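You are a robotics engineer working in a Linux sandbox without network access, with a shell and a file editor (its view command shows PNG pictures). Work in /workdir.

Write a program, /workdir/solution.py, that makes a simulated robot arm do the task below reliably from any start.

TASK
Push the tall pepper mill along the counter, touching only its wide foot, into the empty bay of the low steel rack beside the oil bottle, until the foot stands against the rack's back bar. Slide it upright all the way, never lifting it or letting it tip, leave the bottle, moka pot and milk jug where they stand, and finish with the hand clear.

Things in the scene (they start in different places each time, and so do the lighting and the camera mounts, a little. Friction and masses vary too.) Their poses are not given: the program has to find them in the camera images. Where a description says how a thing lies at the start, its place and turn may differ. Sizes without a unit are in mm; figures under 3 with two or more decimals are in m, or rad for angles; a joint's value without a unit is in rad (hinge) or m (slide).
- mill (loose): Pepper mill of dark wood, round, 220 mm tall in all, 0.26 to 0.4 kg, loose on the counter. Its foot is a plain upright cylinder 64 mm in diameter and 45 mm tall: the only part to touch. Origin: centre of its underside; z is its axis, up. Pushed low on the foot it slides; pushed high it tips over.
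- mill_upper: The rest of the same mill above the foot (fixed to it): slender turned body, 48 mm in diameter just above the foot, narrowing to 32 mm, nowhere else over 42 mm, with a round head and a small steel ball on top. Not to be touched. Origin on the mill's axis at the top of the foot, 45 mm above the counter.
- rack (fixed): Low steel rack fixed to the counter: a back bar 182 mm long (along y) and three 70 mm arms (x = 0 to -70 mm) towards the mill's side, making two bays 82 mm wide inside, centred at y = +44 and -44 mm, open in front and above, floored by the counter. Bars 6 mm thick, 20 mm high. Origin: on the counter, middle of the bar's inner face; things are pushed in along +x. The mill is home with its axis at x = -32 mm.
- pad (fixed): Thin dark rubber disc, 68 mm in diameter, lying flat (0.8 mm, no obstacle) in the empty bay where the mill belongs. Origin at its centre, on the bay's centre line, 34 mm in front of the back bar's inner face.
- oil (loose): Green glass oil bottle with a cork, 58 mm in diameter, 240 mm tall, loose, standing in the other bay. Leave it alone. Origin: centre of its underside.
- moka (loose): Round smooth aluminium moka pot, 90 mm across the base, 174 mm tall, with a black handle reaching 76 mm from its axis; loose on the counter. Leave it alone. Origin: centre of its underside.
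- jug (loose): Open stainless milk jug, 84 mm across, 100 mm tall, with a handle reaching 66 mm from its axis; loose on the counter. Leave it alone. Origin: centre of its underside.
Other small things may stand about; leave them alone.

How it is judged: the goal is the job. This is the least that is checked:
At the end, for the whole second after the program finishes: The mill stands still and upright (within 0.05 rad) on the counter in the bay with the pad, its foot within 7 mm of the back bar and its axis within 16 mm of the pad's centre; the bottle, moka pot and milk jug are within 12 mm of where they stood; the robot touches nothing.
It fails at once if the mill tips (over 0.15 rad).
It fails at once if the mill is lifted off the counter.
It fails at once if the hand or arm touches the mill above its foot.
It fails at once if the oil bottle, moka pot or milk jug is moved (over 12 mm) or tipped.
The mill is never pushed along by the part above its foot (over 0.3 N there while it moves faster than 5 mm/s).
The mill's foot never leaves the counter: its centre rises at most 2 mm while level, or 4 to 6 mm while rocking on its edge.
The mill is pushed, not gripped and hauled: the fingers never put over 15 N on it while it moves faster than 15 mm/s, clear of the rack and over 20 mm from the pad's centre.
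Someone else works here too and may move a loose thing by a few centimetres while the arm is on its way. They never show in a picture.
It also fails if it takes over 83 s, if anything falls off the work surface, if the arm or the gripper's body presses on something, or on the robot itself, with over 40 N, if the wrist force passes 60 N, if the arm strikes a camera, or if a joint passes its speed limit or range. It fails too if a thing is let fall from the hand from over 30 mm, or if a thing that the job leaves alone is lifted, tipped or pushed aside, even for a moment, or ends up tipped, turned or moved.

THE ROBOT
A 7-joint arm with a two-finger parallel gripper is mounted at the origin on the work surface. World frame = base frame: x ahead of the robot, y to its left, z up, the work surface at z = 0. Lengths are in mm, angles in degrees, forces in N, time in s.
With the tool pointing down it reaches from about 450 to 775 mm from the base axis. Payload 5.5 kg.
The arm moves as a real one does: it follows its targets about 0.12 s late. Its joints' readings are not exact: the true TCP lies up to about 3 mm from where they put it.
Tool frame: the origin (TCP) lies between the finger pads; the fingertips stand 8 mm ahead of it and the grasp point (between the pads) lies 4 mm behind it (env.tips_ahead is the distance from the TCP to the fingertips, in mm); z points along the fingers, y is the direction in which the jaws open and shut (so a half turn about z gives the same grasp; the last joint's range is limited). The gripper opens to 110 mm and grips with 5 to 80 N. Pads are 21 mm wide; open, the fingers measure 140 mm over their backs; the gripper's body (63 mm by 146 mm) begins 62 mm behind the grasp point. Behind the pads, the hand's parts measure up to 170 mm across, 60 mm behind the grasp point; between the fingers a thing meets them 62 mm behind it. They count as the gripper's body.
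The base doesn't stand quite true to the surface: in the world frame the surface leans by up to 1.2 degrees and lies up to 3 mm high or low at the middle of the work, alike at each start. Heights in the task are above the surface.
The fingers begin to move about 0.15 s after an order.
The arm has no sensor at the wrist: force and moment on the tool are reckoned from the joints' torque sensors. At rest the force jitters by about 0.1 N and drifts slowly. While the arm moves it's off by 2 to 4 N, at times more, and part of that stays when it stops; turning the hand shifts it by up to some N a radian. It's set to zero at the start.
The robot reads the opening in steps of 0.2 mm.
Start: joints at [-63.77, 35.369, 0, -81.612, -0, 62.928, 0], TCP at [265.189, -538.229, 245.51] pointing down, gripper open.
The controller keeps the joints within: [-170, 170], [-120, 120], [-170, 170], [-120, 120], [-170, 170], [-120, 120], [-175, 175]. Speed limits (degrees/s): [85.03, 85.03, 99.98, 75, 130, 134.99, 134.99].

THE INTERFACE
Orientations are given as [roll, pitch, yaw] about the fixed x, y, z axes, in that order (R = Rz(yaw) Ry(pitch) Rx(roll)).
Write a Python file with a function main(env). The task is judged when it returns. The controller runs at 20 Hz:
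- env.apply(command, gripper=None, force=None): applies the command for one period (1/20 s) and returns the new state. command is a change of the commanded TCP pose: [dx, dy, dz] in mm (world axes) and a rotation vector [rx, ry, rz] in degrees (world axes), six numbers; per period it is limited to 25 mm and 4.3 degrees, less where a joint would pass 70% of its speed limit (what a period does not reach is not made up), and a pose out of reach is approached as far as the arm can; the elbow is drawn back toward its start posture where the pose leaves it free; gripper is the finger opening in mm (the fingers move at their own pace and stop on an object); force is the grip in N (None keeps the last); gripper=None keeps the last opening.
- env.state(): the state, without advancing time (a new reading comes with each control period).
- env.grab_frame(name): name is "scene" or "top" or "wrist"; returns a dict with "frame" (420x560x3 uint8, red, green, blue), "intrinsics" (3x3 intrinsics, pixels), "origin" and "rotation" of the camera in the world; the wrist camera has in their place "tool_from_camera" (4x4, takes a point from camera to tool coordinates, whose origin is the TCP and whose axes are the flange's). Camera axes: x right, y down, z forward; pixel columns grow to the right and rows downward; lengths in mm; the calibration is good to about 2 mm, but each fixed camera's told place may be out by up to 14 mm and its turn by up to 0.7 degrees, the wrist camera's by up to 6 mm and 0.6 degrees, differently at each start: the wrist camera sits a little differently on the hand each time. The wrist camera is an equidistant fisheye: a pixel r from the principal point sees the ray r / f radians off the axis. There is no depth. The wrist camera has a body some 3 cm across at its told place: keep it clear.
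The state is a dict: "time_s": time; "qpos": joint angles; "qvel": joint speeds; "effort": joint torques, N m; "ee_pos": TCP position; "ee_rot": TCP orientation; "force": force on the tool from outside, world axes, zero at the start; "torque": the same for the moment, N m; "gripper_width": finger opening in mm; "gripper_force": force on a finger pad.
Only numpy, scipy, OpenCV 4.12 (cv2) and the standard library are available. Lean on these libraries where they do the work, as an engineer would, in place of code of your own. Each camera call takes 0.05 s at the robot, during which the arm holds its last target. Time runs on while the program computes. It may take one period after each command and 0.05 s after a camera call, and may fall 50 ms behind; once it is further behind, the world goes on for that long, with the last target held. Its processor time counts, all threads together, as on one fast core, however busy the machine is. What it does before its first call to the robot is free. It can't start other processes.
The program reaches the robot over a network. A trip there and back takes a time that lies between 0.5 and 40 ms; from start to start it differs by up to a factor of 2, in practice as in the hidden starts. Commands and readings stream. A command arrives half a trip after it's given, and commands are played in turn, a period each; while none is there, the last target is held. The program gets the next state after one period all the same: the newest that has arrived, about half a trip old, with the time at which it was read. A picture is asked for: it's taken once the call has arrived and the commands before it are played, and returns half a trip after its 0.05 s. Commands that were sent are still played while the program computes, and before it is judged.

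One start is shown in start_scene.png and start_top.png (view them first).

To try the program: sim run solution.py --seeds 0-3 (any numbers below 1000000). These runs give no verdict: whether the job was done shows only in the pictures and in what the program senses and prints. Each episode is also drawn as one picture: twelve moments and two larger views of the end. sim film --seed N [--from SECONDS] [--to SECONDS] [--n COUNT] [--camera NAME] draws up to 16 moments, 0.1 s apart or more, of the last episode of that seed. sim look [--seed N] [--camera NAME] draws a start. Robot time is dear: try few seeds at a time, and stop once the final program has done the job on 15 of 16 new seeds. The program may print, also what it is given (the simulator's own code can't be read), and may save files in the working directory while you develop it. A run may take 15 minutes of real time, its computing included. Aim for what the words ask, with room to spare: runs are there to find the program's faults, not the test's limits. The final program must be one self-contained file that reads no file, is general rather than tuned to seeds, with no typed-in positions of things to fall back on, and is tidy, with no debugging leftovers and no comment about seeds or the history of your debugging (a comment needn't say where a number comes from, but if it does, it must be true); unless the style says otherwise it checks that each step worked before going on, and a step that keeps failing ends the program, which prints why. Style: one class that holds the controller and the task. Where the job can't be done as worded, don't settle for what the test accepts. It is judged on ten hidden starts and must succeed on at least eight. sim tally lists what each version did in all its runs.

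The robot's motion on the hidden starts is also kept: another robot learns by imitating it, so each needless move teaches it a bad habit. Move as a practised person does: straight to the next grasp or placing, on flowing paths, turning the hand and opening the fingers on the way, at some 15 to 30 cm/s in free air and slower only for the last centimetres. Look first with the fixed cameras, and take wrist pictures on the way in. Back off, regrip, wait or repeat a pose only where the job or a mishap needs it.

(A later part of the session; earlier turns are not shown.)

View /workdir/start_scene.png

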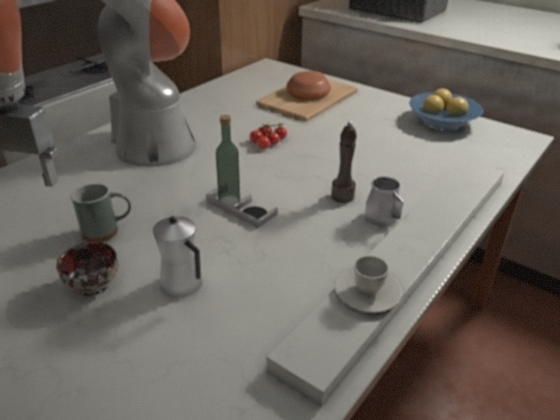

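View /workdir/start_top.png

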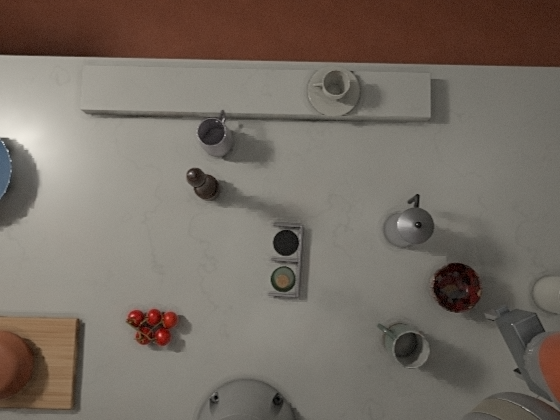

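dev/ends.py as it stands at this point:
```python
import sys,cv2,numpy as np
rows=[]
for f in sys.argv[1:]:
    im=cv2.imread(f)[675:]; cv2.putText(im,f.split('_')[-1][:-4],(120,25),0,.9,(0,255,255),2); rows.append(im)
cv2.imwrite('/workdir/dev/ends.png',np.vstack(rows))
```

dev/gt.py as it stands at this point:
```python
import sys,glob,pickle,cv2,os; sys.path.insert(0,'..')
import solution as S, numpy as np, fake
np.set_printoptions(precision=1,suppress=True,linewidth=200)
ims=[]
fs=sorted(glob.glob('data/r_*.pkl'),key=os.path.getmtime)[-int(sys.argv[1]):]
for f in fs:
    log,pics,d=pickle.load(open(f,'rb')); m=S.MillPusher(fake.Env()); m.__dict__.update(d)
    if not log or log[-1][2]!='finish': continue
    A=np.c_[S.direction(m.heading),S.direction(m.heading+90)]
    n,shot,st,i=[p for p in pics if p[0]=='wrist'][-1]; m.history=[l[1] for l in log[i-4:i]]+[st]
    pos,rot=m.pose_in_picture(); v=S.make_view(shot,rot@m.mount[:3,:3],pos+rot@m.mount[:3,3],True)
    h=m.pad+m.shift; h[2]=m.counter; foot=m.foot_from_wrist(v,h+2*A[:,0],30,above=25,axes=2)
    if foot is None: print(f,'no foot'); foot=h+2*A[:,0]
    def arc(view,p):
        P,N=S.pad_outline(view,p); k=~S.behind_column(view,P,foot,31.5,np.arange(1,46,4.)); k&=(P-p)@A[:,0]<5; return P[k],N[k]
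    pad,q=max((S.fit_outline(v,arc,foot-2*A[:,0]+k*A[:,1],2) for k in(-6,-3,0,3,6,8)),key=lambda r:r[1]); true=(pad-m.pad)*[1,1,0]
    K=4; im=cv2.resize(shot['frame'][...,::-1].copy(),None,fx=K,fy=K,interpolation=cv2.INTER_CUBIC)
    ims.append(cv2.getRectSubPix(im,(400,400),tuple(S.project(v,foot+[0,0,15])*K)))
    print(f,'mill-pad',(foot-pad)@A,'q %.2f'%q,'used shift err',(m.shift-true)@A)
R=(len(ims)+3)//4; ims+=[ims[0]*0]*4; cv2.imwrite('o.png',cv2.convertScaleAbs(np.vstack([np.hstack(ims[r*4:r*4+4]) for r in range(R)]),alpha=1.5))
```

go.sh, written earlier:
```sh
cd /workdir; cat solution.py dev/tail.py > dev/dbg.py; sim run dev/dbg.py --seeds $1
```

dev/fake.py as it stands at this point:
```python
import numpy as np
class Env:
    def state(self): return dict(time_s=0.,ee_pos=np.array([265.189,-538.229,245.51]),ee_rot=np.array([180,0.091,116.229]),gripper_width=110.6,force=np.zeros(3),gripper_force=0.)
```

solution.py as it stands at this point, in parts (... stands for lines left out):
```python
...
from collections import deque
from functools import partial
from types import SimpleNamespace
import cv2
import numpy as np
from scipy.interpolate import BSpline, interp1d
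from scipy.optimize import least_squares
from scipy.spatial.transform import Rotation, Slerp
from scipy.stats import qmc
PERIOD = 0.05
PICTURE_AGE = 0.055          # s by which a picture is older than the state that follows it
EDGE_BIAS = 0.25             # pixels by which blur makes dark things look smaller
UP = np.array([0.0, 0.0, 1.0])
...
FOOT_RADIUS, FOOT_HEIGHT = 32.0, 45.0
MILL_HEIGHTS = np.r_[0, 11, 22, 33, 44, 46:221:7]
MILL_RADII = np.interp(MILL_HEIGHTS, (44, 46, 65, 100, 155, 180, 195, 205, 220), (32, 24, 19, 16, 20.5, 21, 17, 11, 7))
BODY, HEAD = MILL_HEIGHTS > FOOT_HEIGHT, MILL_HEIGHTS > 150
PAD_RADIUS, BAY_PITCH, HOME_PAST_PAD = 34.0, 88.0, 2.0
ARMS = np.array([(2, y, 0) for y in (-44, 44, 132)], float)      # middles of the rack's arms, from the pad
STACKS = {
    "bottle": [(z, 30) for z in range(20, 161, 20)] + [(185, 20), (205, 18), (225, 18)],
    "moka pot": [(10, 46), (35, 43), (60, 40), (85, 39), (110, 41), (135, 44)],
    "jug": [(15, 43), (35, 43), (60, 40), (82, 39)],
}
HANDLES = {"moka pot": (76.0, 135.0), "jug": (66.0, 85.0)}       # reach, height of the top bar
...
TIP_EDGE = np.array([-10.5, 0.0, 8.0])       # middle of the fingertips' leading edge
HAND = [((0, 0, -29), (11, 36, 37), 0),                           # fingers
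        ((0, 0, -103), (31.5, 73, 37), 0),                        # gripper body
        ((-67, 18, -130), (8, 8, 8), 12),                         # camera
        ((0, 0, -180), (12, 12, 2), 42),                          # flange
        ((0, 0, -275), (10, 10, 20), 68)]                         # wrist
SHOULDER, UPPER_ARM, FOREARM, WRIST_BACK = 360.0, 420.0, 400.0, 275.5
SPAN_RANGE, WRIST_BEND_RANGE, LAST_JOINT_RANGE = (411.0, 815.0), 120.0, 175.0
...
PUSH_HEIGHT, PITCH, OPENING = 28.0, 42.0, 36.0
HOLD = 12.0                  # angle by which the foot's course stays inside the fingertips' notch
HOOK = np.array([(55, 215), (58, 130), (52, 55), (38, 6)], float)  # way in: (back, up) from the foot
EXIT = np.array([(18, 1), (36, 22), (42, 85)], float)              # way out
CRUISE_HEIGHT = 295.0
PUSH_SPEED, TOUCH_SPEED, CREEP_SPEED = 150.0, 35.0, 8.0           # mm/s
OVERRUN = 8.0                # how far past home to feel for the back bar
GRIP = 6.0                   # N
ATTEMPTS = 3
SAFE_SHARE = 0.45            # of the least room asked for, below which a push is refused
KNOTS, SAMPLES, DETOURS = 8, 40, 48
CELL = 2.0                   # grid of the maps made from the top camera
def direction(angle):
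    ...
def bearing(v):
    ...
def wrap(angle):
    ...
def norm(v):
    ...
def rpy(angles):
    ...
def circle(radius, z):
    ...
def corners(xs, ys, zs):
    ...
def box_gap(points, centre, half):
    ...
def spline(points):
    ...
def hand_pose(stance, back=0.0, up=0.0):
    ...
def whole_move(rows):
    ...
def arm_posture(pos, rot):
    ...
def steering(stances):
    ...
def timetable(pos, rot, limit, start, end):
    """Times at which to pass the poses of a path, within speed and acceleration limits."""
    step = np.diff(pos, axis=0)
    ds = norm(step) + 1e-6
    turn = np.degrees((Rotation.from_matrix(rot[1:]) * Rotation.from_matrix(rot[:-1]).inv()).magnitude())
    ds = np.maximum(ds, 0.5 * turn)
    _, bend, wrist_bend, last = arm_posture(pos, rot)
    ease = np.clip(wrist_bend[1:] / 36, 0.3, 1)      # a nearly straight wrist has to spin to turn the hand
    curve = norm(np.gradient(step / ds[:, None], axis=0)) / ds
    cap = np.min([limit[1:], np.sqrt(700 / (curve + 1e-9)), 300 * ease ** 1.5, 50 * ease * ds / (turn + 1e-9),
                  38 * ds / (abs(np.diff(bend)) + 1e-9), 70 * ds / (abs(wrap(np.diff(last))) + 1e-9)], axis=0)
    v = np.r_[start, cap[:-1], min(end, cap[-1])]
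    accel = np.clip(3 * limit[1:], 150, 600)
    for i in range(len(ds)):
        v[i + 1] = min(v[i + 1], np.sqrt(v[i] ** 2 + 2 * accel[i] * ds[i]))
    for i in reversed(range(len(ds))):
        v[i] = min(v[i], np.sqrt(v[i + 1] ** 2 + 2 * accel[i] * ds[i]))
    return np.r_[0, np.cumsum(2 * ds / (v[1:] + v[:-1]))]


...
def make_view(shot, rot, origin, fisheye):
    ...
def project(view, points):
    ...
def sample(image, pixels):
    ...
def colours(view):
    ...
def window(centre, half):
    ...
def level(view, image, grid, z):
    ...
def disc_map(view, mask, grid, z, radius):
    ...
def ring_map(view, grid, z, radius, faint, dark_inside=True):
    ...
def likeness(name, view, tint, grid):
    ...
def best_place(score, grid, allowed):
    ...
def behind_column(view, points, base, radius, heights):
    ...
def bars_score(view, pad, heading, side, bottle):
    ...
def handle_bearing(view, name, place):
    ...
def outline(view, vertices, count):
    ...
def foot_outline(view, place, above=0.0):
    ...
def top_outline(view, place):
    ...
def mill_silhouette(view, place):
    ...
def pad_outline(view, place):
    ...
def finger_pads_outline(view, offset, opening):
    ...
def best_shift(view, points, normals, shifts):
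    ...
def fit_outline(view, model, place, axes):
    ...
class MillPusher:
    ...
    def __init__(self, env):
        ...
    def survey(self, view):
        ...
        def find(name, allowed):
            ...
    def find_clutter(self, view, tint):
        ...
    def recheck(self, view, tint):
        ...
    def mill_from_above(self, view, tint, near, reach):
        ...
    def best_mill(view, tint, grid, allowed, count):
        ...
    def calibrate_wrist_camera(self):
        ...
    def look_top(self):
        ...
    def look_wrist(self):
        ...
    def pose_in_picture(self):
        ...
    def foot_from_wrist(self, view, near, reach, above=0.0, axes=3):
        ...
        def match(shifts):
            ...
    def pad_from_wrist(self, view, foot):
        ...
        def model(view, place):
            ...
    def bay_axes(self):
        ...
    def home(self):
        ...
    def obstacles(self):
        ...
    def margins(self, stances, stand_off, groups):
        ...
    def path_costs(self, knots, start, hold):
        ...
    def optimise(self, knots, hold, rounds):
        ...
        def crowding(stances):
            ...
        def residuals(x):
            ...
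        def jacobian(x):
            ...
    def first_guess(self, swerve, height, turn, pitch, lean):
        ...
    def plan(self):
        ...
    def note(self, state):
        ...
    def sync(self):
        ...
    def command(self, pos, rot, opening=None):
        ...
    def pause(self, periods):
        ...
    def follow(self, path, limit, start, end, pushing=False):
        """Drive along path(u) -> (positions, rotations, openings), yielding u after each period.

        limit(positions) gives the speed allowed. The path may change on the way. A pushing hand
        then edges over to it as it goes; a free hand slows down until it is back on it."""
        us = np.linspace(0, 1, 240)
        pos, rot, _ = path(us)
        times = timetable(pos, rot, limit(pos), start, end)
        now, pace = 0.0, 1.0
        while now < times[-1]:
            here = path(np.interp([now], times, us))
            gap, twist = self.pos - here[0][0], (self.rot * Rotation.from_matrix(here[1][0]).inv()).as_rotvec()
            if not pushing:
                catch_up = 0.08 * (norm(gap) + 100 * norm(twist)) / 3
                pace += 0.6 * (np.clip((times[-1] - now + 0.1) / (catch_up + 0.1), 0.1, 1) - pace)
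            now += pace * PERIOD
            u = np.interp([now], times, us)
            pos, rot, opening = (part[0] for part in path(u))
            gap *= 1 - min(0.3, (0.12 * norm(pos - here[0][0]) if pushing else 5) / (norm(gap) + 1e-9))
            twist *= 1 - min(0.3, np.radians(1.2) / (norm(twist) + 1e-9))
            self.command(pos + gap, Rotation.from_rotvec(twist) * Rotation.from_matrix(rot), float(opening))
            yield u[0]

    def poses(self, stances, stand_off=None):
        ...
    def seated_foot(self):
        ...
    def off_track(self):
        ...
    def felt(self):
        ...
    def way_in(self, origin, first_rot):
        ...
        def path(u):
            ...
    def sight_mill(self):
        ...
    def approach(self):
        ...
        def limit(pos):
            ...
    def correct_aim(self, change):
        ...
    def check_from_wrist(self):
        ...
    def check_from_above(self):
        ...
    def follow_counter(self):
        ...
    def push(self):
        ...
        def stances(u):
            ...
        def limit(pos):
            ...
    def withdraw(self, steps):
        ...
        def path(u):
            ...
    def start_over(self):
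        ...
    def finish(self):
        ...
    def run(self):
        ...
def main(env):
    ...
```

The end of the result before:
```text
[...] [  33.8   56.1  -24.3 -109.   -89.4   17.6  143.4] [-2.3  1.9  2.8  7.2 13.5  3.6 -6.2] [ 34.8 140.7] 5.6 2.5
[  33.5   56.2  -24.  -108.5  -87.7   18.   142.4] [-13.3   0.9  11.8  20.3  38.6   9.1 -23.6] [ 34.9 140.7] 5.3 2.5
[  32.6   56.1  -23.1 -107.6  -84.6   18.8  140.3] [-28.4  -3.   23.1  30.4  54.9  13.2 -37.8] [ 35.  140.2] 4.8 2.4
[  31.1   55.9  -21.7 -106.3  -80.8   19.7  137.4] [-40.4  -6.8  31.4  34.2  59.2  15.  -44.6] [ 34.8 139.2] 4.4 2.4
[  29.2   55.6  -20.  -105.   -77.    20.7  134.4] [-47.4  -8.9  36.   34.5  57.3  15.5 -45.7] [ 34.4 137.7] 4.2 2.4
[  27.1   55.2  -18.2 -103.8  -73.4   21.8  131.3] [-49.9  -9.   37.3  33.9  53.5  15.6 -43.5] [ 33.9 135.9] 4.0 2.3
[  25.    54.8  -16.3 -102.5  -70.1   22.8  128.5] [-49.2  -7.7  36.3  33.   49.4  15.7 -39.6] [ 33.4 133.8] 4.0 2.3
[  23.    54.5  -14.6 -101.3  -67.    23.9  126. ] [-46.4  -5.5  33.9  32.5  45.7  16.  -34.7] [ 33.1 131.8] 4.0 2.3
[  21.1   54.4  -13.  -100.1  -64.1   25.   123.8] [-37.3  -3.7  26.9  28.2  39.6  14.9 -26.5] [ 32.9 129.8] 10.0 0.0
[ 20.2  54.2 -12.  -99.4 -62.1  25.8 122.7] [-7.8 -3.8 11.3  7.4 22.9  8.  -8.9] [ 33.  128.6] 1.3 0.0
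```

```bash
cd /workdir && python3 - <<'E'
s=open('solution.py').read()
def rep(a,b):
    global s
    assert s.count(a)==1,(s.count(a),a)
    s=s.replace(a,b)
rep('''    _, bend, wrist_bend, last = arm_posture(pos, rot)
    ease = np.clip(wrist_bend[1:] / 36, 0.3, 1)      # a nearly straight wrist has to spin to turn the hand
''','''    _, bend, _, last = arm_posture(pos, rot)
''')
rep("300 * ease ** 1.5, 50 * ease * ds","50 * ds")
rep('''            now += pace * PERIOD
''','''            ease = np.clip(abs(self.state["qpos"][5]) / 24, 0.45, 1)      # a nearly straight wrist has to spin fast
            now += ease * pace * PERIOD
''')
open('solution.py','w').write(s)
E
sed -i 's/gripper_force=0.)/gripper_force=0.,qpos=np.array([-63.77,35.369,0,-81.612,0,62.928,0]))/' dev/fake.py; sh dev/go.sh 1029,1131,1103,1108
```

```text
seed 1029: ran (21.32 s, 6.07 s of it while the program computed)
  peaks (forces smoothed over 0.04 s; joint_speed as a share of its limit): {'wrist_N': 5.56, 'joint_speed': 0.48}; upsets: ['mill was moved 17 mm at 9.7 s']
  printed:
    plan 5.40s pad [ 490.5 -109.9] hd -96.9 mill [-112.6  100.8] {'bot': [-5.0, -88.0], 'mok': [-170.0, 205.0], 'jug': [252.0, 129.0]} room 7 [  31.6 -201.6   21.    46.1   18.8] [ 31.6 -87.3  37.6  16.9  35.4]
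     9.82  sight True [594.1  31.6   0. ] shift [-4.3 25.6] z210 True 0.10s
    10.36  sight True [594.6  31.6  -1.2] shift [-3.8 25.5] z112 True 0.04s
    10.97  sight True [594.7  30.3  -0.2] shift [-3.7 24.2] z39 True 0.04s
    11.47 approach -> None
    12.12  seat None [-0.1  0.6] floor -0.2 -1.0 gf 0.28 [-3.7 24.2] False [-140.5   59.8] 0.02s
      top: mill not seen
    13.88  aim None [-3.7 24.2] left [-158.1  -76.6] 0.04s
    15.89  seat None [-1.  -0.8] floor -1.0 -2.5 gf 0.21 [-5.6 23.7] True [-84.6 -38.4] 0.03s
    16.45  seat None [-1.2 -1.1] floor -1.7 -3.8 gf 0.35 [-5.  22.8] True [-54.   -8.1] 0.02s
    18.75 push -> None
    19.91 finish -> None
    The mill stands in its bay, against the back bar.
    END rel [1.1 0.3] gfmax 2.4 q7 168 q6 45..105 q4 -111 drift [-0.1  0.   0.3]
    tag 490_109
seed 1131: ran (15.92 s, 3.77 s of it while the program computed)
  peaks (forces smoothed over 0.04 s; joint_speed as a share of its limit): {'wrist_N': 4.81, 'joint_speed': 0.59}
  printed:
    plan 3.33s pad [ 629.1 -110.9] hd -100.2 mill [ -82.8 -197. ] {'bot': [-1.0, -91.0], 'mok': [240.0, -41.0], 'jug': [-218.0, 10.0]} room 7 [ 30.8 -43.7  29.3  23.5  36.4] [  30.9 -100.7   35.9   -1.8   35.2]
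     6.62  sight True [460.7  -8.6   0. ] shift [ 10.8 -14.3] z205 True 0.11s
     7.17  sight True [460.7  -9.7   0. ] shift [ 10.8 -15.4] z107 True 0.04s
     7.74  sight True [460.7 -11.5  -2.9] shift [ 10.8 -17.2] z41 True 0.05s
     8.34 approach -> None
     8.90  seat None [-0.7 -0.5] floor -2.9 -2.1 gf 0.25 [ 10.8 -17.2] False [ -76.  -171.8] 0.02s
     9.51  aim None [ 10.1 -15.5] left [-75.1 -96. ] 0.03s
      wrist: pad not seen
    10.33  aim None [ 11.1 -15.4] left [-78.7 -40.7] 0.05s
    10.33  seat None [-0.2 -1.4] floor -2.1 -3.6 gf 0.28 [ 11.1 -15.4] False [-78.7 -40.7] 0.08s
    10.85  seat None [-0.4 -0.2] floor -2.8 -3.2 gf 0.22 [ 12.8 -15.9] True [-60.3 -14.1] 0.02s
    13.35 push -> None
    14.51 finish -> None
    The mill stands in its bay, against the back bar.
    END rel [1.8 0. ] gfmax 2.1 q7 147 q6 13..68 q4 -118 drift [-0.1  0.   0.3]
    tag 629_110
seed 1103: ran (19.43 s, 4.45 s of it while the program computed)
  peaks (forces smoothed over 0.04 s; joint_speed as a share of its limit): {'wrist_N': 5.57, 'joint_speed': 0.57}
  printed:
    plan 3.91s pad [ 408.8 -129.8] hd -97.6 mill [-201.3  210.9] {'bot': [-5.0, 85.0], 'mok': [-318.0, 263.0], 'jug': [232.0, 119.0]} room 6 [ 32.8 -68.1  29.6 -19.1  35.6] [ 33.  -93.2  37.8  -1.3  35.4]
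      wrist: foot not seen
     7.88  sight False [644.5  41.6   0. ] shift [0. 0.] z198 True 0.08s
     8.45  sight True [644.8  55.6  -0.2] shift [ 0.3 14. ] z96 True 0.10s
     9.09  sight True [648.7  52.1  -3.3] shift [ 4.2 10.5] z41 True 0.04s
     9.69 approach -> None
    10.51  seat None [ 1.3 -0.1] floor -3.3 -3.4 gf 0.16 [ 4.2 10.5] False [-166.6  215.6] 0.02s
    12.42  aim None [ 4.5 10. ] left [-72.5 179.5] 0.03s
    13.78  seat None [-0.7 -0.1] floor -3.4 -4.0 gf 0.35 [ 2.7 10.1] True [-77.1  53.4] 0.02s
    14.50  seat None [-0.9 -0.2] floor -3.5 -4.6 gf 0.50 [4.1 9.5] True [-56.8   6.8] 0.02s
    16.85 push -> None
    18.01 finish -> None
    The mill stands in its bay, against the back bar.
    END rel [ 1.1 -0.7] gfmax 3.0 q7 165 q6 18..107 q4 -115 drift [-0.1  0.   0.3]
    tag 408_129
seed 1108: ran (16.07 s, 1.52 s of it while the program computed)
  peaks (forces smoothed over 0.04 s; joint_speed as a share of its limit): {'wrist_N': 5.07, 'joint_speed': 0.57}
  printed:
    plan 1.04s pad [677.3 -37.4] hd -85.3 mill [-196.4  -80.7] {'bot': [1.0, -96.0], 'mok': [326.0, -124.0], 'jug': [-133.0, 56.0]} room 6 [ 34.4 -53.7  40.8  -9.2  35.9] [ 34.5 -58.6  54.2 -14.2  15.6]
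     5.13  sight True [562.9 141.1   0. ] shift [-17.9 -10.6] z202 True 0.10s
     5.67  sight True [561.4 140.4   0. ] shift [-19.4 -11.2] z105 True 0.05s
     6.29  sight True [562.  137.9  -2.4] shift [-18.7 -13.7] z41 True 0.03s
     6.84 approach -> None
     7.30  seat None [ 0.3 -1.2] floor -2.4 -2.8 gf 0.16 [-18.7 -13.7] False [-180.5  -72.7] 0.02s
     7.66  aim None [-18.3 -13.7] left [-152.1  -62.2] 0.03s
      wrist: pad not seen
     8.08  aim None [-17.4 -13.9] left [-111.7  -51.1] 0.04s
     8.08  seat None [ 0.4 -1.1] floor -2.8 -3.4 gf 0.05 [-17.4 -13.9] False [-111.7  -51.1] 0.07s
     8.80  seat None [-0.6 -0.5] floor -3.4 -3.4 gf 0.43 [-20.7 -15.1] True [-78.  -19.8] 0.03s
    12.90 push -> None
    14.66 finish -> None
    The mill stands in its bay, against the back bar.
    END rel [-2.4  2.8] gfmax 1.6 q7 150 q6 10..64 q4 -106 drift [-0.  -0.   0.1]
    tag 677_37
seed 1029 drawn, picture: /workdir/pics/film_53_1029.png
seed 1103 drawn, picture: /workdir/pics/film_53_1103.png
seed 1108 drawn, picture: /workdir/pics/film_53_1108.png
seed 1131 drawn, picture: /workdir/pics/film_53_1131.png
4 run
```

```bash
cd /workdir && python3 dev/ends.py pics/film_53_*.png; cd dev; python3 gt.py 4; sim tally | tail -4; python3 - <<'E'
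import pickle,numpy as np,sys; sys.path.insert(0,'..')
import solution as S
np.set_printoptions(precision=1,suppress=True,linewidth=200)
log,pics,d=pickle.load(open('data/r_677_37.pkl','rb')); i0=[i for i,l in enumerate(log) if l[2]=='finish'][0]
for l in log[i0-60:i0+4:2]:
    s=l[1]; print('%.2f'%s['time_s'],np.array(s['ee_pos']),'w%.1f gf %.2f'%(s['gripper_width'],s['gripper_force']),np.array(s['force']),'q6 %.0f'%s['qpos'][5])
E
```

View /workdir/dev/ends.png

View /workdir/dev/o.png

```text
data/r_677_37.pkl mill-pad [0.8 5.3] q 0.33 used shift err [3.2 2.5]
data/r_629_110.pkl mill-pad [ 2.5 -1.2] q 1.00 used shift err [ 0.4 -1.1]
data/r_408_129.pkl mill-pad [ 4.6 -1.6] q 0.85 used shift err [ 2.3 -0.8]
data/r_490_109.pkl mill-pad [2.6 0. ] q 0.97 used shift err [-0.1  0.2]
version 8, solution.py: 12 runs, on seeds 200-211; peak wrist force 6 N, highest fall 0 mm, largest shift of a thing to be left alone 0 mm
version 9, dev/dbg.py: 4 runs, on seeds 69,1029,1081,1131; peak wrist force 6 N, highest fall 0 mm, largest shift of a thing to be left alone 0 mm
version 10, dev/dbg.py: 4 runs, on seeds 1029,1103,1108,1131; peak wrist force 6 N, highest fall 0 mm, largest shift of a thing to be left alone 0 mm
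The program as it stands hasn't run.
9.95 [628.3  20.8  29.9] w27.8 gf 0.33 [-0.8  0.9 -4.7] q6 12
10.05 [628.8  18.4  29.8] w27.1 gf 0.32 [ 0.1  0.4 -4.5] q6 12
10.15 [629.3  16.3  29.7] w26.6 gf 0.32 [-0.   0.8 -4.6] q6 11
10.25 [629.8  14.3  29.7] w25.9 gf 0.31 [ 0.1  1.1 -4.8] q6 11
10.35 [630.2  12.5  29.6] w25.4 gf 0.31 [-0.4  0.8 -3.6] q6 11
10.45 [630.5  10.7  29.5] w24.9 gf 0.30 [-0.1  0.4 -3.3] q6 11
10.55 [630.8   9.1  29.4] w24.4 gf 0.30 [-0.6  0.5 -4. ] q6 11
10.65 [631.1   7.5  29.3] w24.0 gf 0.30 [-0.8  0.5 -3.4] q6 10
10.75 [631.4   5.9  29.2] w23.5 gf 0.30 [-0.3  0.3 -2.7] q6 10
10.85 [631.6   4.5  29.1] w23.0 gf 0.30 [-0.1  1.4 -2.3] q6 10
10.95 [631.9   3.1  29. ] w22.5 gf 0.30 [-0.6  2.7 -4.1] q6 10
11.05 [632.1   1.7  28.9] w22.0 gf 0.30 [-1.2  1.2 -3.9] q6 10
11.15 [632.3   0.4  28.8] w21.5 gf 0.30 [-0.6  1.  -4.4] q6 10
11.25 [632.5  -0.9  28.7] w21.1 gf 0.29 [-0.4  0.9 -3.5] q6 11
11.35 [632.7  -2.1  28.6] w20.8 gf 0.27 [-0.7  1.4 -3.4] q6 11
11.45 [632.8  -3.2  28.5] w20.3 gf 0.27 [-0.5  0.2 -2.4] q6 11
11.55 [633.   -4.2  28.4] w19.8 gf 0.26 [-0.9  0.8 -3.1] q6 11
11.65 [633.1  -5.2  28.3] w19.6 gf 0.26 [-0.2  0.8 -3. ] q6 11
11.75 [633.3  -6.   28.2] w19.4 gf 0.26 [-0.3  0.8 -1.8] q6 11
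11.85 [633.4  -6.8  28.1] w18.9 gf 0.26 [-0.4  0.8 -2.3] q6 11
11.95 [633.5  -7.6  28. ] w18.6 gf 0.26 [-0.5  0.8 -2.9] q6 11
12.05 [633.6  -8.2  28. ] w18.4 gf 0.26 [-1.5  0.3 -3.5] q6 12
12.15 [633.7  -8.9  27.9] w18.1 gf 0.26 [-0.8  0.5 -3.2] q6 12
12.25 [633.8  -9.5  27.8] w17.9 gf 0.29 [-0.1  0.1 -3.4] q6 12
12.35 [633.8 -10.   27.8] w17.7 gf 0.37 [-0.4  0.6 -3.5] q6 12
12.45 [633.9 -10.5  27.7] w17.4 gf 0.48 [-0.6  0.5 -4.3] q6 12
12.55 [634.  -10.9  27.7] w17.4 gf 0.61 [-0.2  1.4 -3.7] q6 12
12.65 [634.1 -11.3  27.6] w17.2 gf 0.76 [ 0.   1.8 -3.9] q6 12
12.75 [634.2 -11.7  27.5] w16.9 gf 0.92 [-0.6  2.5 -4.1] q6 12
12.85 [634.3 -12.1  27.5] w16.9 gf 1.08 [ 0.1  2.6 -3.5] q6 13
12.95 [634.3 -12.4  27.4] w16.7 gf 1.26 [ 0.3  2.9 -3.3] q6 13
13.05 [634.1 -12.2  27.4] w16.5 gf 1.20 [ 2.2  1.3 -3.8] q6 13
```

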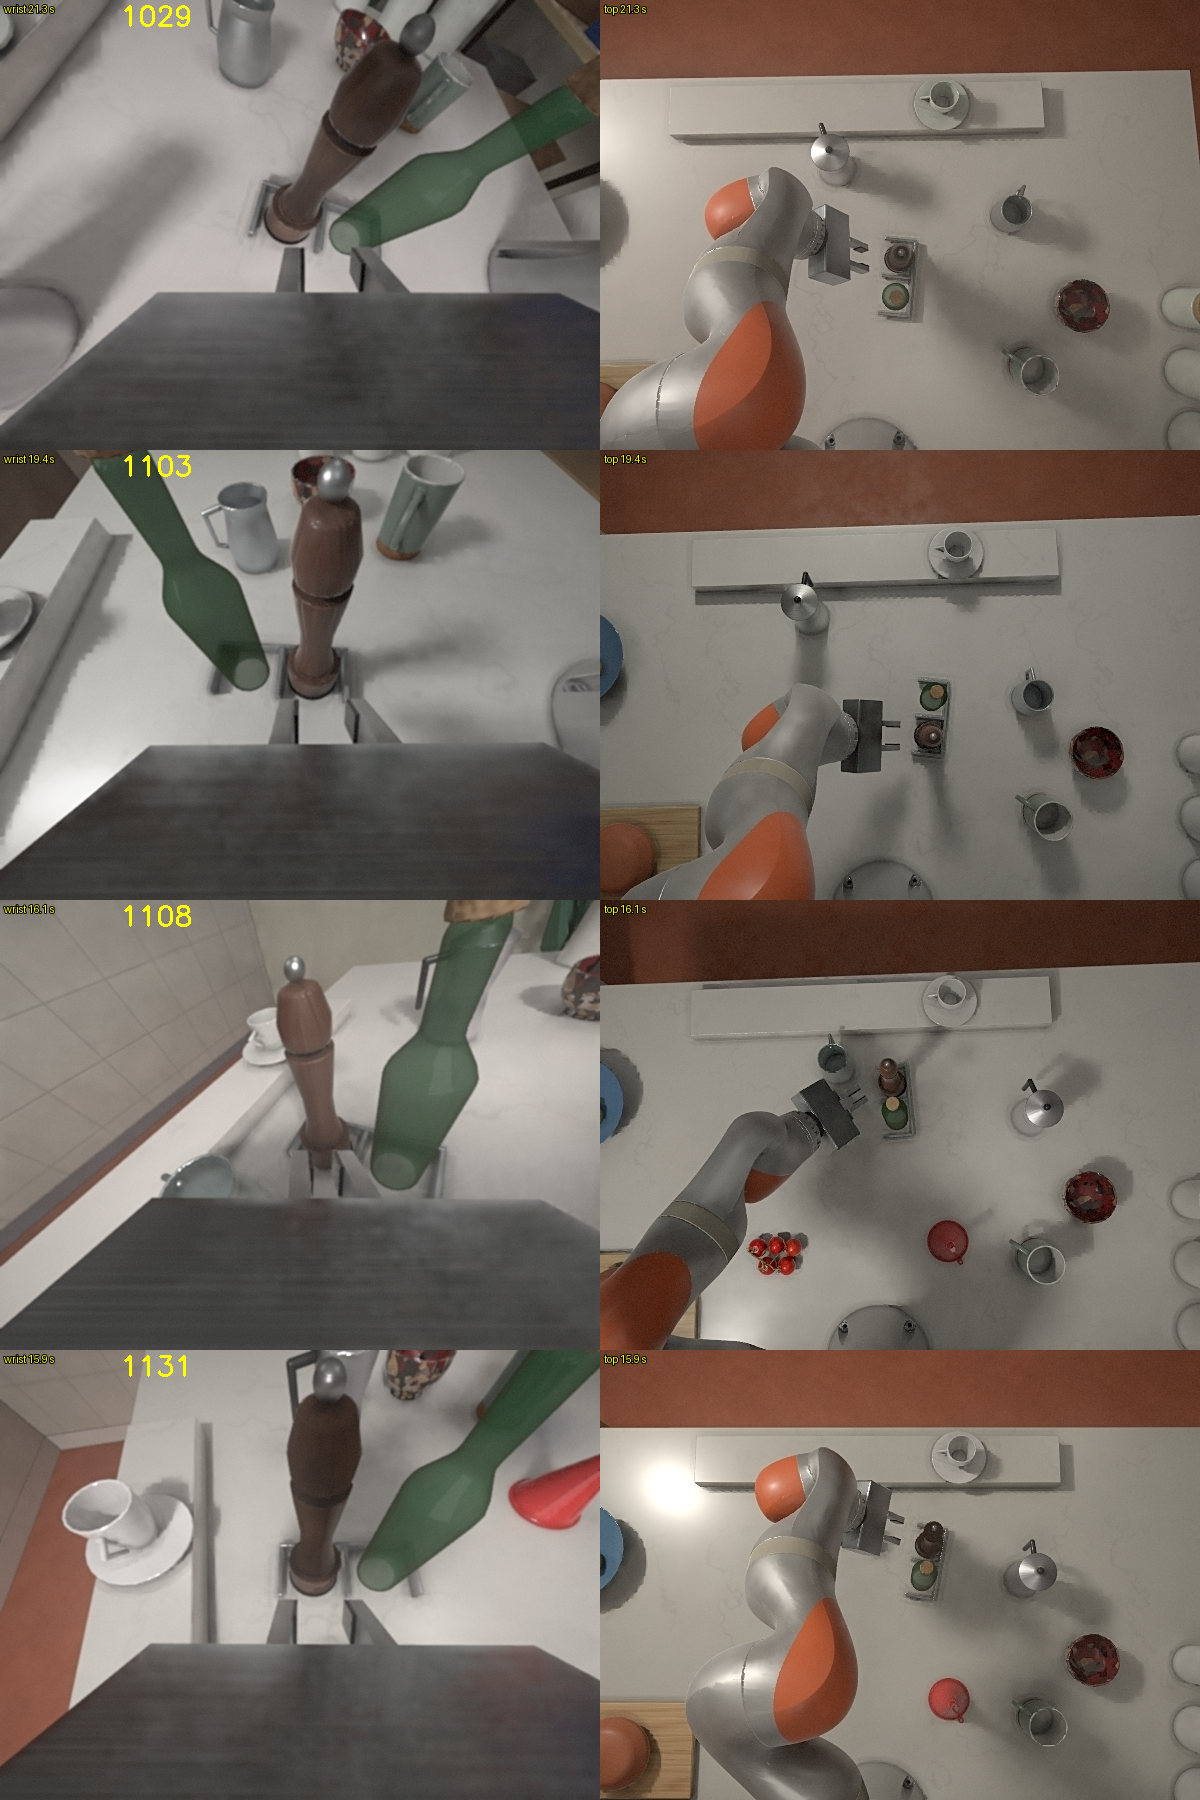

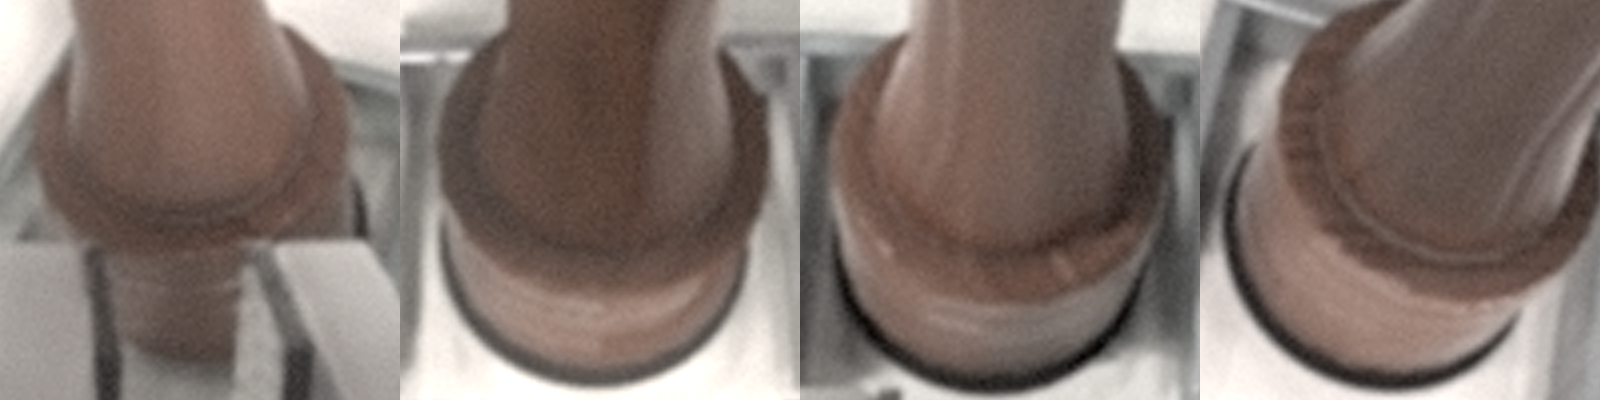

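```bash
cd /workdir && awk 'length>120{print FNR": "length}' solution.py; grep -n -i -E "seed|debug|dbg|print|todo" solution.py; sed -n '/^class MillPusher/,/def calibrate_wrist_camera/p' solution.py; sed -n '/def foot_from_wrist/,/def pad_from_wrist/p' solution.py; sed -n '/def optimise/,/# ---.* moving/p' solution.py; sed -n '/def follow(self/,/def poses/p' solution.py; python3 - <<'E'
import re
s=open('/workdir/solution.py').read()
names=set(re.findall(r'def (\w+)',s))|set(re.findall(r'(?<![.\w])[A-Z][A-Z_]{2,}\b',s))|set(re.findall(r'self\.(\w+)',s))
print([n for n in sorted(names) if len(re.findall(r'\b'+n+r'\b',s))<2])
E
```

```text
494:            print("The finger pads are not plainly seen; using the wrist camera's told place.")
954:                print("The mill stands in its bay, against the back bar.")
956:            print(f"Mishap: {trouble}.")
965:        print(f"Stopped: {error}.")
class MillPusher:
    """Finds the mill and its bay, plans the push and drives the arm through it."""

    def __init__(self, env):
        self.env = env
        self.basis = spline(np.eye(KNOTS))(np.linspace(0, 1, SAMPLES))

        # The scene, in the top camera's coordinates.
        self.mill = self.pad = self.clutter = None
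        self.places, self.handles = {}, {}       # of the things to leave alone
        self.heading = self.side = None          # direction into the bay; 1 if the bottle is to its left, else -1
        self.shift = np.zeros(3)                 # robot's coordinates less the top camera's

        # The push, in the robot's coordinates.
        self.foot = None                         # middle of the foot's underside
        self.knots = None                        # control points of the planned stances
        self.slack = np.zeros(3)                 # how far the foot is seen from its seat in the fingertips
        self.counter = 0.0                       # height of the counter under the foot
        self.safe = self.sighted = self.aimed = False      # plan has room; wrist camera has seen foot, pad

        # The robot.
        self.mount = None                        # tool from wrist camera
        self.state, self.history = None, deque(maxlen=5)
        self.pos = self.rot = self.trail = None  # commanded pose, and the last commanded places
        self.note(env.state())
        self.sync()

    # ------------------------------------------------------------ finding things

    def survey(self, view):
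        """Find everything in a top picture, in the top camera's coordinates."""
        tint = colours(view)
        grid = window((540, -80), (280, 520))
        free = np.ones(grid.shape[:2], bool)

        def find(name, allowed):
            place, score = best_place(likeness(name, view, tint, grid), grid, allowed & free)
            if score < 0.55:
                raise RuntimeError(f"cannot find the {name} in the top picture")
            free[norm(grid - place) < 50] = False
            return place

        bottle = find("bottle", True)
        pad = find("pad", abs(norm(grid - bottle) - BAY_PITCH) < 20)
        self.pad, _ = fit_outline(view, pad_outline, pad, 2)
        self.mill, score, share = self.best_mill(view, tint, grid, free & (norm(grid - pad) > 70), 3)
        if score + share < 1.1:
            raise RuntimeError("cannot find the mill in the top picture")
        free[norm(grid - self.mill) < 50] = False
        self.places = {"bottle": bottle, "moka pot": find("moka pot", True), "jug": find("jug", True)}
        self.handles = {name: handle_bearing(view, name, self.places[name]) for name in HANDLES}

        across = bearing(bottle - self.pad)
        self.side = 1 if direction(across - 90) @ (self.pad - self.mill) > 0 else -1
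        turns = np.arange(-9, 9.1, 0.5)
        headings = across - 93 * self.side + turns
        scores = [bars_score(view, self.pad, h, self.side, bottle) for h in headings]
        self.heading = wrap(headings[np.argmax(scores * np.exp(-0.5 * (turns / 12) ** 2))])

        self.clutter = self.find_clutter(view, tint)

    def find_clutter(self, view, tint):
        """Points just inside the rims of other, coloured things on the counter."""
        grid = window((480, -80), (340, 520))
        mask = cv2.erode((level(view, tint.vivid, grid, 25) > 0.5).astype(np.uint8), np.ones((7, 7), np.uint8))
        rims, _ = cv2.findContours(mask, cv2.RETR_EXTERNAL, cv2.CHAIN_APPROX_NONE)
        cells = np.vstack([np.empty((0, 2), int)] + [rim[::12, 0] for rim in rims])
        spots = grid[cells[:, 1], cells[:, 0]]
        for known in (self.mill, *self.places.values()):
            spots = spots[~behind_column(view, spots + 25 * UP, known, 50, np.arange(0, 241, 40.0))]
        return spots

    def recheck(self, view, tint):
        """Update the moka pot and jug from a new top picture; whatever the arm hides stays as it was.

        Returns whether anything has been moved."""
        moved = False
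        for name in HANDLES:
            grid = window(self.places[name][:2], 112)
            place, score = best_place(likeness(name, view, tint, grid), grid, norm(grid - self.places[name]) < 60)
            if score > 0.76 and norm(place - self.places[name]) > 5:
                self.places[name] = place
                self.handles[name] = handle_bearing(view, name, place)
                moved = True
        return moved

    def mill_from_above(self, view, tint, near, reach):
        """The mill's place in a top picture, or None if it is not plainly seen."""
        grid = window(near[:2], reach + 72)
        place, score, share = self.best_mill(view, tint, grid, norm(grid - near) < reach, 1)
        return place if share > 0.55 and score + share > 1.15 else None

    @staticmethod
    def best_mill(view, tint, grid, allowed, count):
        """Fit the mill's outline at a few likely places. Returns the best place, its likeness and its fit."""
        scores, steps, found = likeness("mill", view, tint, grid), np.arange(-12, 13, 2.0), []
        for _ in range(count):
            place, score = best_place(scores, grid, allowed)
            allowed = allowed & (norm(grid - place) > 50)
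            place += best_shift(view, *top_outline(view, place), corners(steps, steps, [0]))
            place, share = fit_outline(view, top_outline, place, 2)
            found.append((place, score, share))
        return max(found, key=lambda f: f[1] + f[2])

    def calibrate_wrist_camera(self):
    def foot_from_wrist(self, view, near, reach, above=0.0, axes=3):
        """The middle of the foot's underside in a wrist picture, or None if it is not plainly seen."""
        model = partial(foot_outline, above=above)
        parts, wood = mill_silhouette(view, near), colours(view).wood
        if min(map(len, parts)) < 8:
            return None

        def match(shifts):
            on, beside = (sample(wood, project(view, part + shifts[:, None])).mean(1) for part in parts)
            return on - beside

        steps, fine = np.arange(-reach, reach + 1, 5.0), np.arange(-8, 9, 2.0)
        shifts = corners(steps, steps, [0])
        rough = near + shifts[match(shifts).argmax()]
        starts = (near, rough + best_shift(view, *model(view, rough), corners(fine, fine, [0])))
        axes = axes if norm(view.origin - near) < 280 else 2
        places, shares = map(np.array, zip(*(fit_outline(view, model, start, axes) for start in starts)))
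        matches = match(places - near)
        plain = (shares > 0.45) & (matches > 0.3) & (abs(places[:, 2]) < 15)
        return places[(plain * (shares + matches)).argmax()] if plain.any() else None

    def pad_from_wrist(self, view, foot):
    def optimise(self, knots, hold, rounds):
        """Improve a push's control points. Returns them, their cost, and whether the push is safe."""
        basis, stand_off = whole_move(self.basis)
        start, groups, h = np.r_[self.foot[:2], knots[0, 2:]], self.obstacles(), 1e-3

        def crowding(stances):
            room, least, wanted = self.margins(stances, stand_off, groups)
            tight = 3 * np.maximum(least - room, 0) + 15 * np.maximum(0.7 * least - room, 0)
            return np.hypot(tight, 0.35 * np.maximum(wanted - room, 0))

        def residuals(x):
            k = x.reshape(KNOTS, 7)
            return np.r_[self.path_costs(k, start, hold), crowding(basis @ k).ravel()]

        def jacobian(x):
            k = x.reshape(KNOTS, 7)
            path = self.path_costs(k + h * np.eye(x.size + 1, x.size, -1).reshape(-1, KNOTS, 7), start, hold)
            room = crowding(basis @ k + h * np.eye(8, 7, -1)[:, None])
            chained = np.einsum("cim,ik->imkc", room[1:] - room[0], basis)
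            return np.vstack([(path[1:] - path[0]).T, chained.reshape(-1, x.size)]) / h

        result = least_squares(residuals, knots.ravel(), jacobian, method="lm", x_scale=1.0, ftol=2e-3, max_nfev=rounds)
        knots = result.x.reshape(KNOTS, 7)
        room, least, _ = self.margins(*whole_move(spline(knots)(np.linspace(0, 1, 3 * SAMPLES))), groups)
        _, spare = steering(self.basis @ knots)
        return knots, result.cost, (room > SAFE_SHARE * least).all() and spare.min() > HOLD / 2

    def first_guess(self, swerve, height, turn, pitch, lean):
        """Control points of a push that bows sideways by swerve, with the hand turned off its course by turn."""
        ahead, left = direction(self.heading)[:2], direction(self.heading + 90)[:2]
        home = self.home()[:2]
        share = np.array([0, 0.08, 0.26, 0.5, 0.75, 1])[:, None]
        lead = min(75, 0.6 * (home - self.foot[:2]) @ ahead) * ahead
        line = self.foot[:2] + share * (home - lead - self.foot[:2]) + swerve * np.sin(np.pi * share) * left
        line = np.vstack([line, home - 0.4 * lead, home])
        headings = self.heading + np.clip(wrap(bearing(np.gradient(line, axis=0)) - self.heading), -50, 50)
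        knots = np.tile([0, 0, height, 0, pitch, lean, OPENING], (KNOTS, 1))
        knots[:, :2], knots[:, 3] = line, headings + turn
        return knots

    def plan(self):
        """Lay out the push: the direct one if it has room, else a detour; the tighter, the longer the search."""
        spread = qmc.Halton(5, scramble=False).random(DETOURS + 1)[1:]
        detours = qmc.scale(spread, (-180, PUSH_HEIGHT, -35, 28, -35), (180, 38, 35, 65, 35))
        tries = []
        for guess in ((0, PUSH_HEIGHT, 0, PITCH, 0), *detours):
            tries.append(self.optimise(self.first_guess(*guess), 0, 80))
            self.knots, cost, safe = min(tries, key=lambda t: (not t[2], t[1]))
            if safe and cost < 550 + 80 * len(tries):
                break
        if not safe:
            raise RuntimeError("the hand has no room to push the mill into the bay without touching something")

    # ------------------------------------------------------------ moving
    def follow(self, path, limit, start, end, pushing=False):
        """Drive along path(u) -> (positions, rotations, openings), yielding u after each period.

        limit(positions) gives the speed allowed. The path may change on the way. A pushing hand
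        then edges over to it as it goes; a free hand slows down until it is back on it."""
        us = np.linspace(0, 1, 240)
        pos, rot, _ = path(us)
        times = timetable(pos, rot, limit(pos), start, end)
        now, pace = 0.0, 1.0
        while now < times[-1]:
            here = path(np.interp([now], times, us))
            gap, twist = self.pos - here[0][0], (self.rot * Rotation.from_matrix(here[1][0]).inv()).as_rotvec()
            if not pushing:
                catch_up = 0.08 * (norm(gap) + 100 * norm(twist)) / 3
                pace += 0.6 * (np.clip((times[-1] - now + 0.1) / (catch_up + 0.1), 0.1, 1) - pace)
            ease = np.clip(abs(self.state["qpos"][5]) / 24, 0.45, 1)      # a nearly straight wrist has to spin fast
            now += ease * pace * PERIOD
            u = np.interp([now], times, us)
            pos, rot, opening = (part[0] for part in path(u))
            gap *= 1 - min(0.3, (0.12 * norm(pos - here[0][0]) if pushing else 5) / (norm(gap) + 1e-9))
            twist *= 1 - min(0.3, np.radians(1.2) / (norm(twist) + 1e-9))
            self.command(pos + gap, Rotation.from_rotvec(twist) * Rotation.from_matrix(rot), float(opening))
            yield u[0]

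    def poses(self, stances, stand_off=None):
['__init__', 'main']
```

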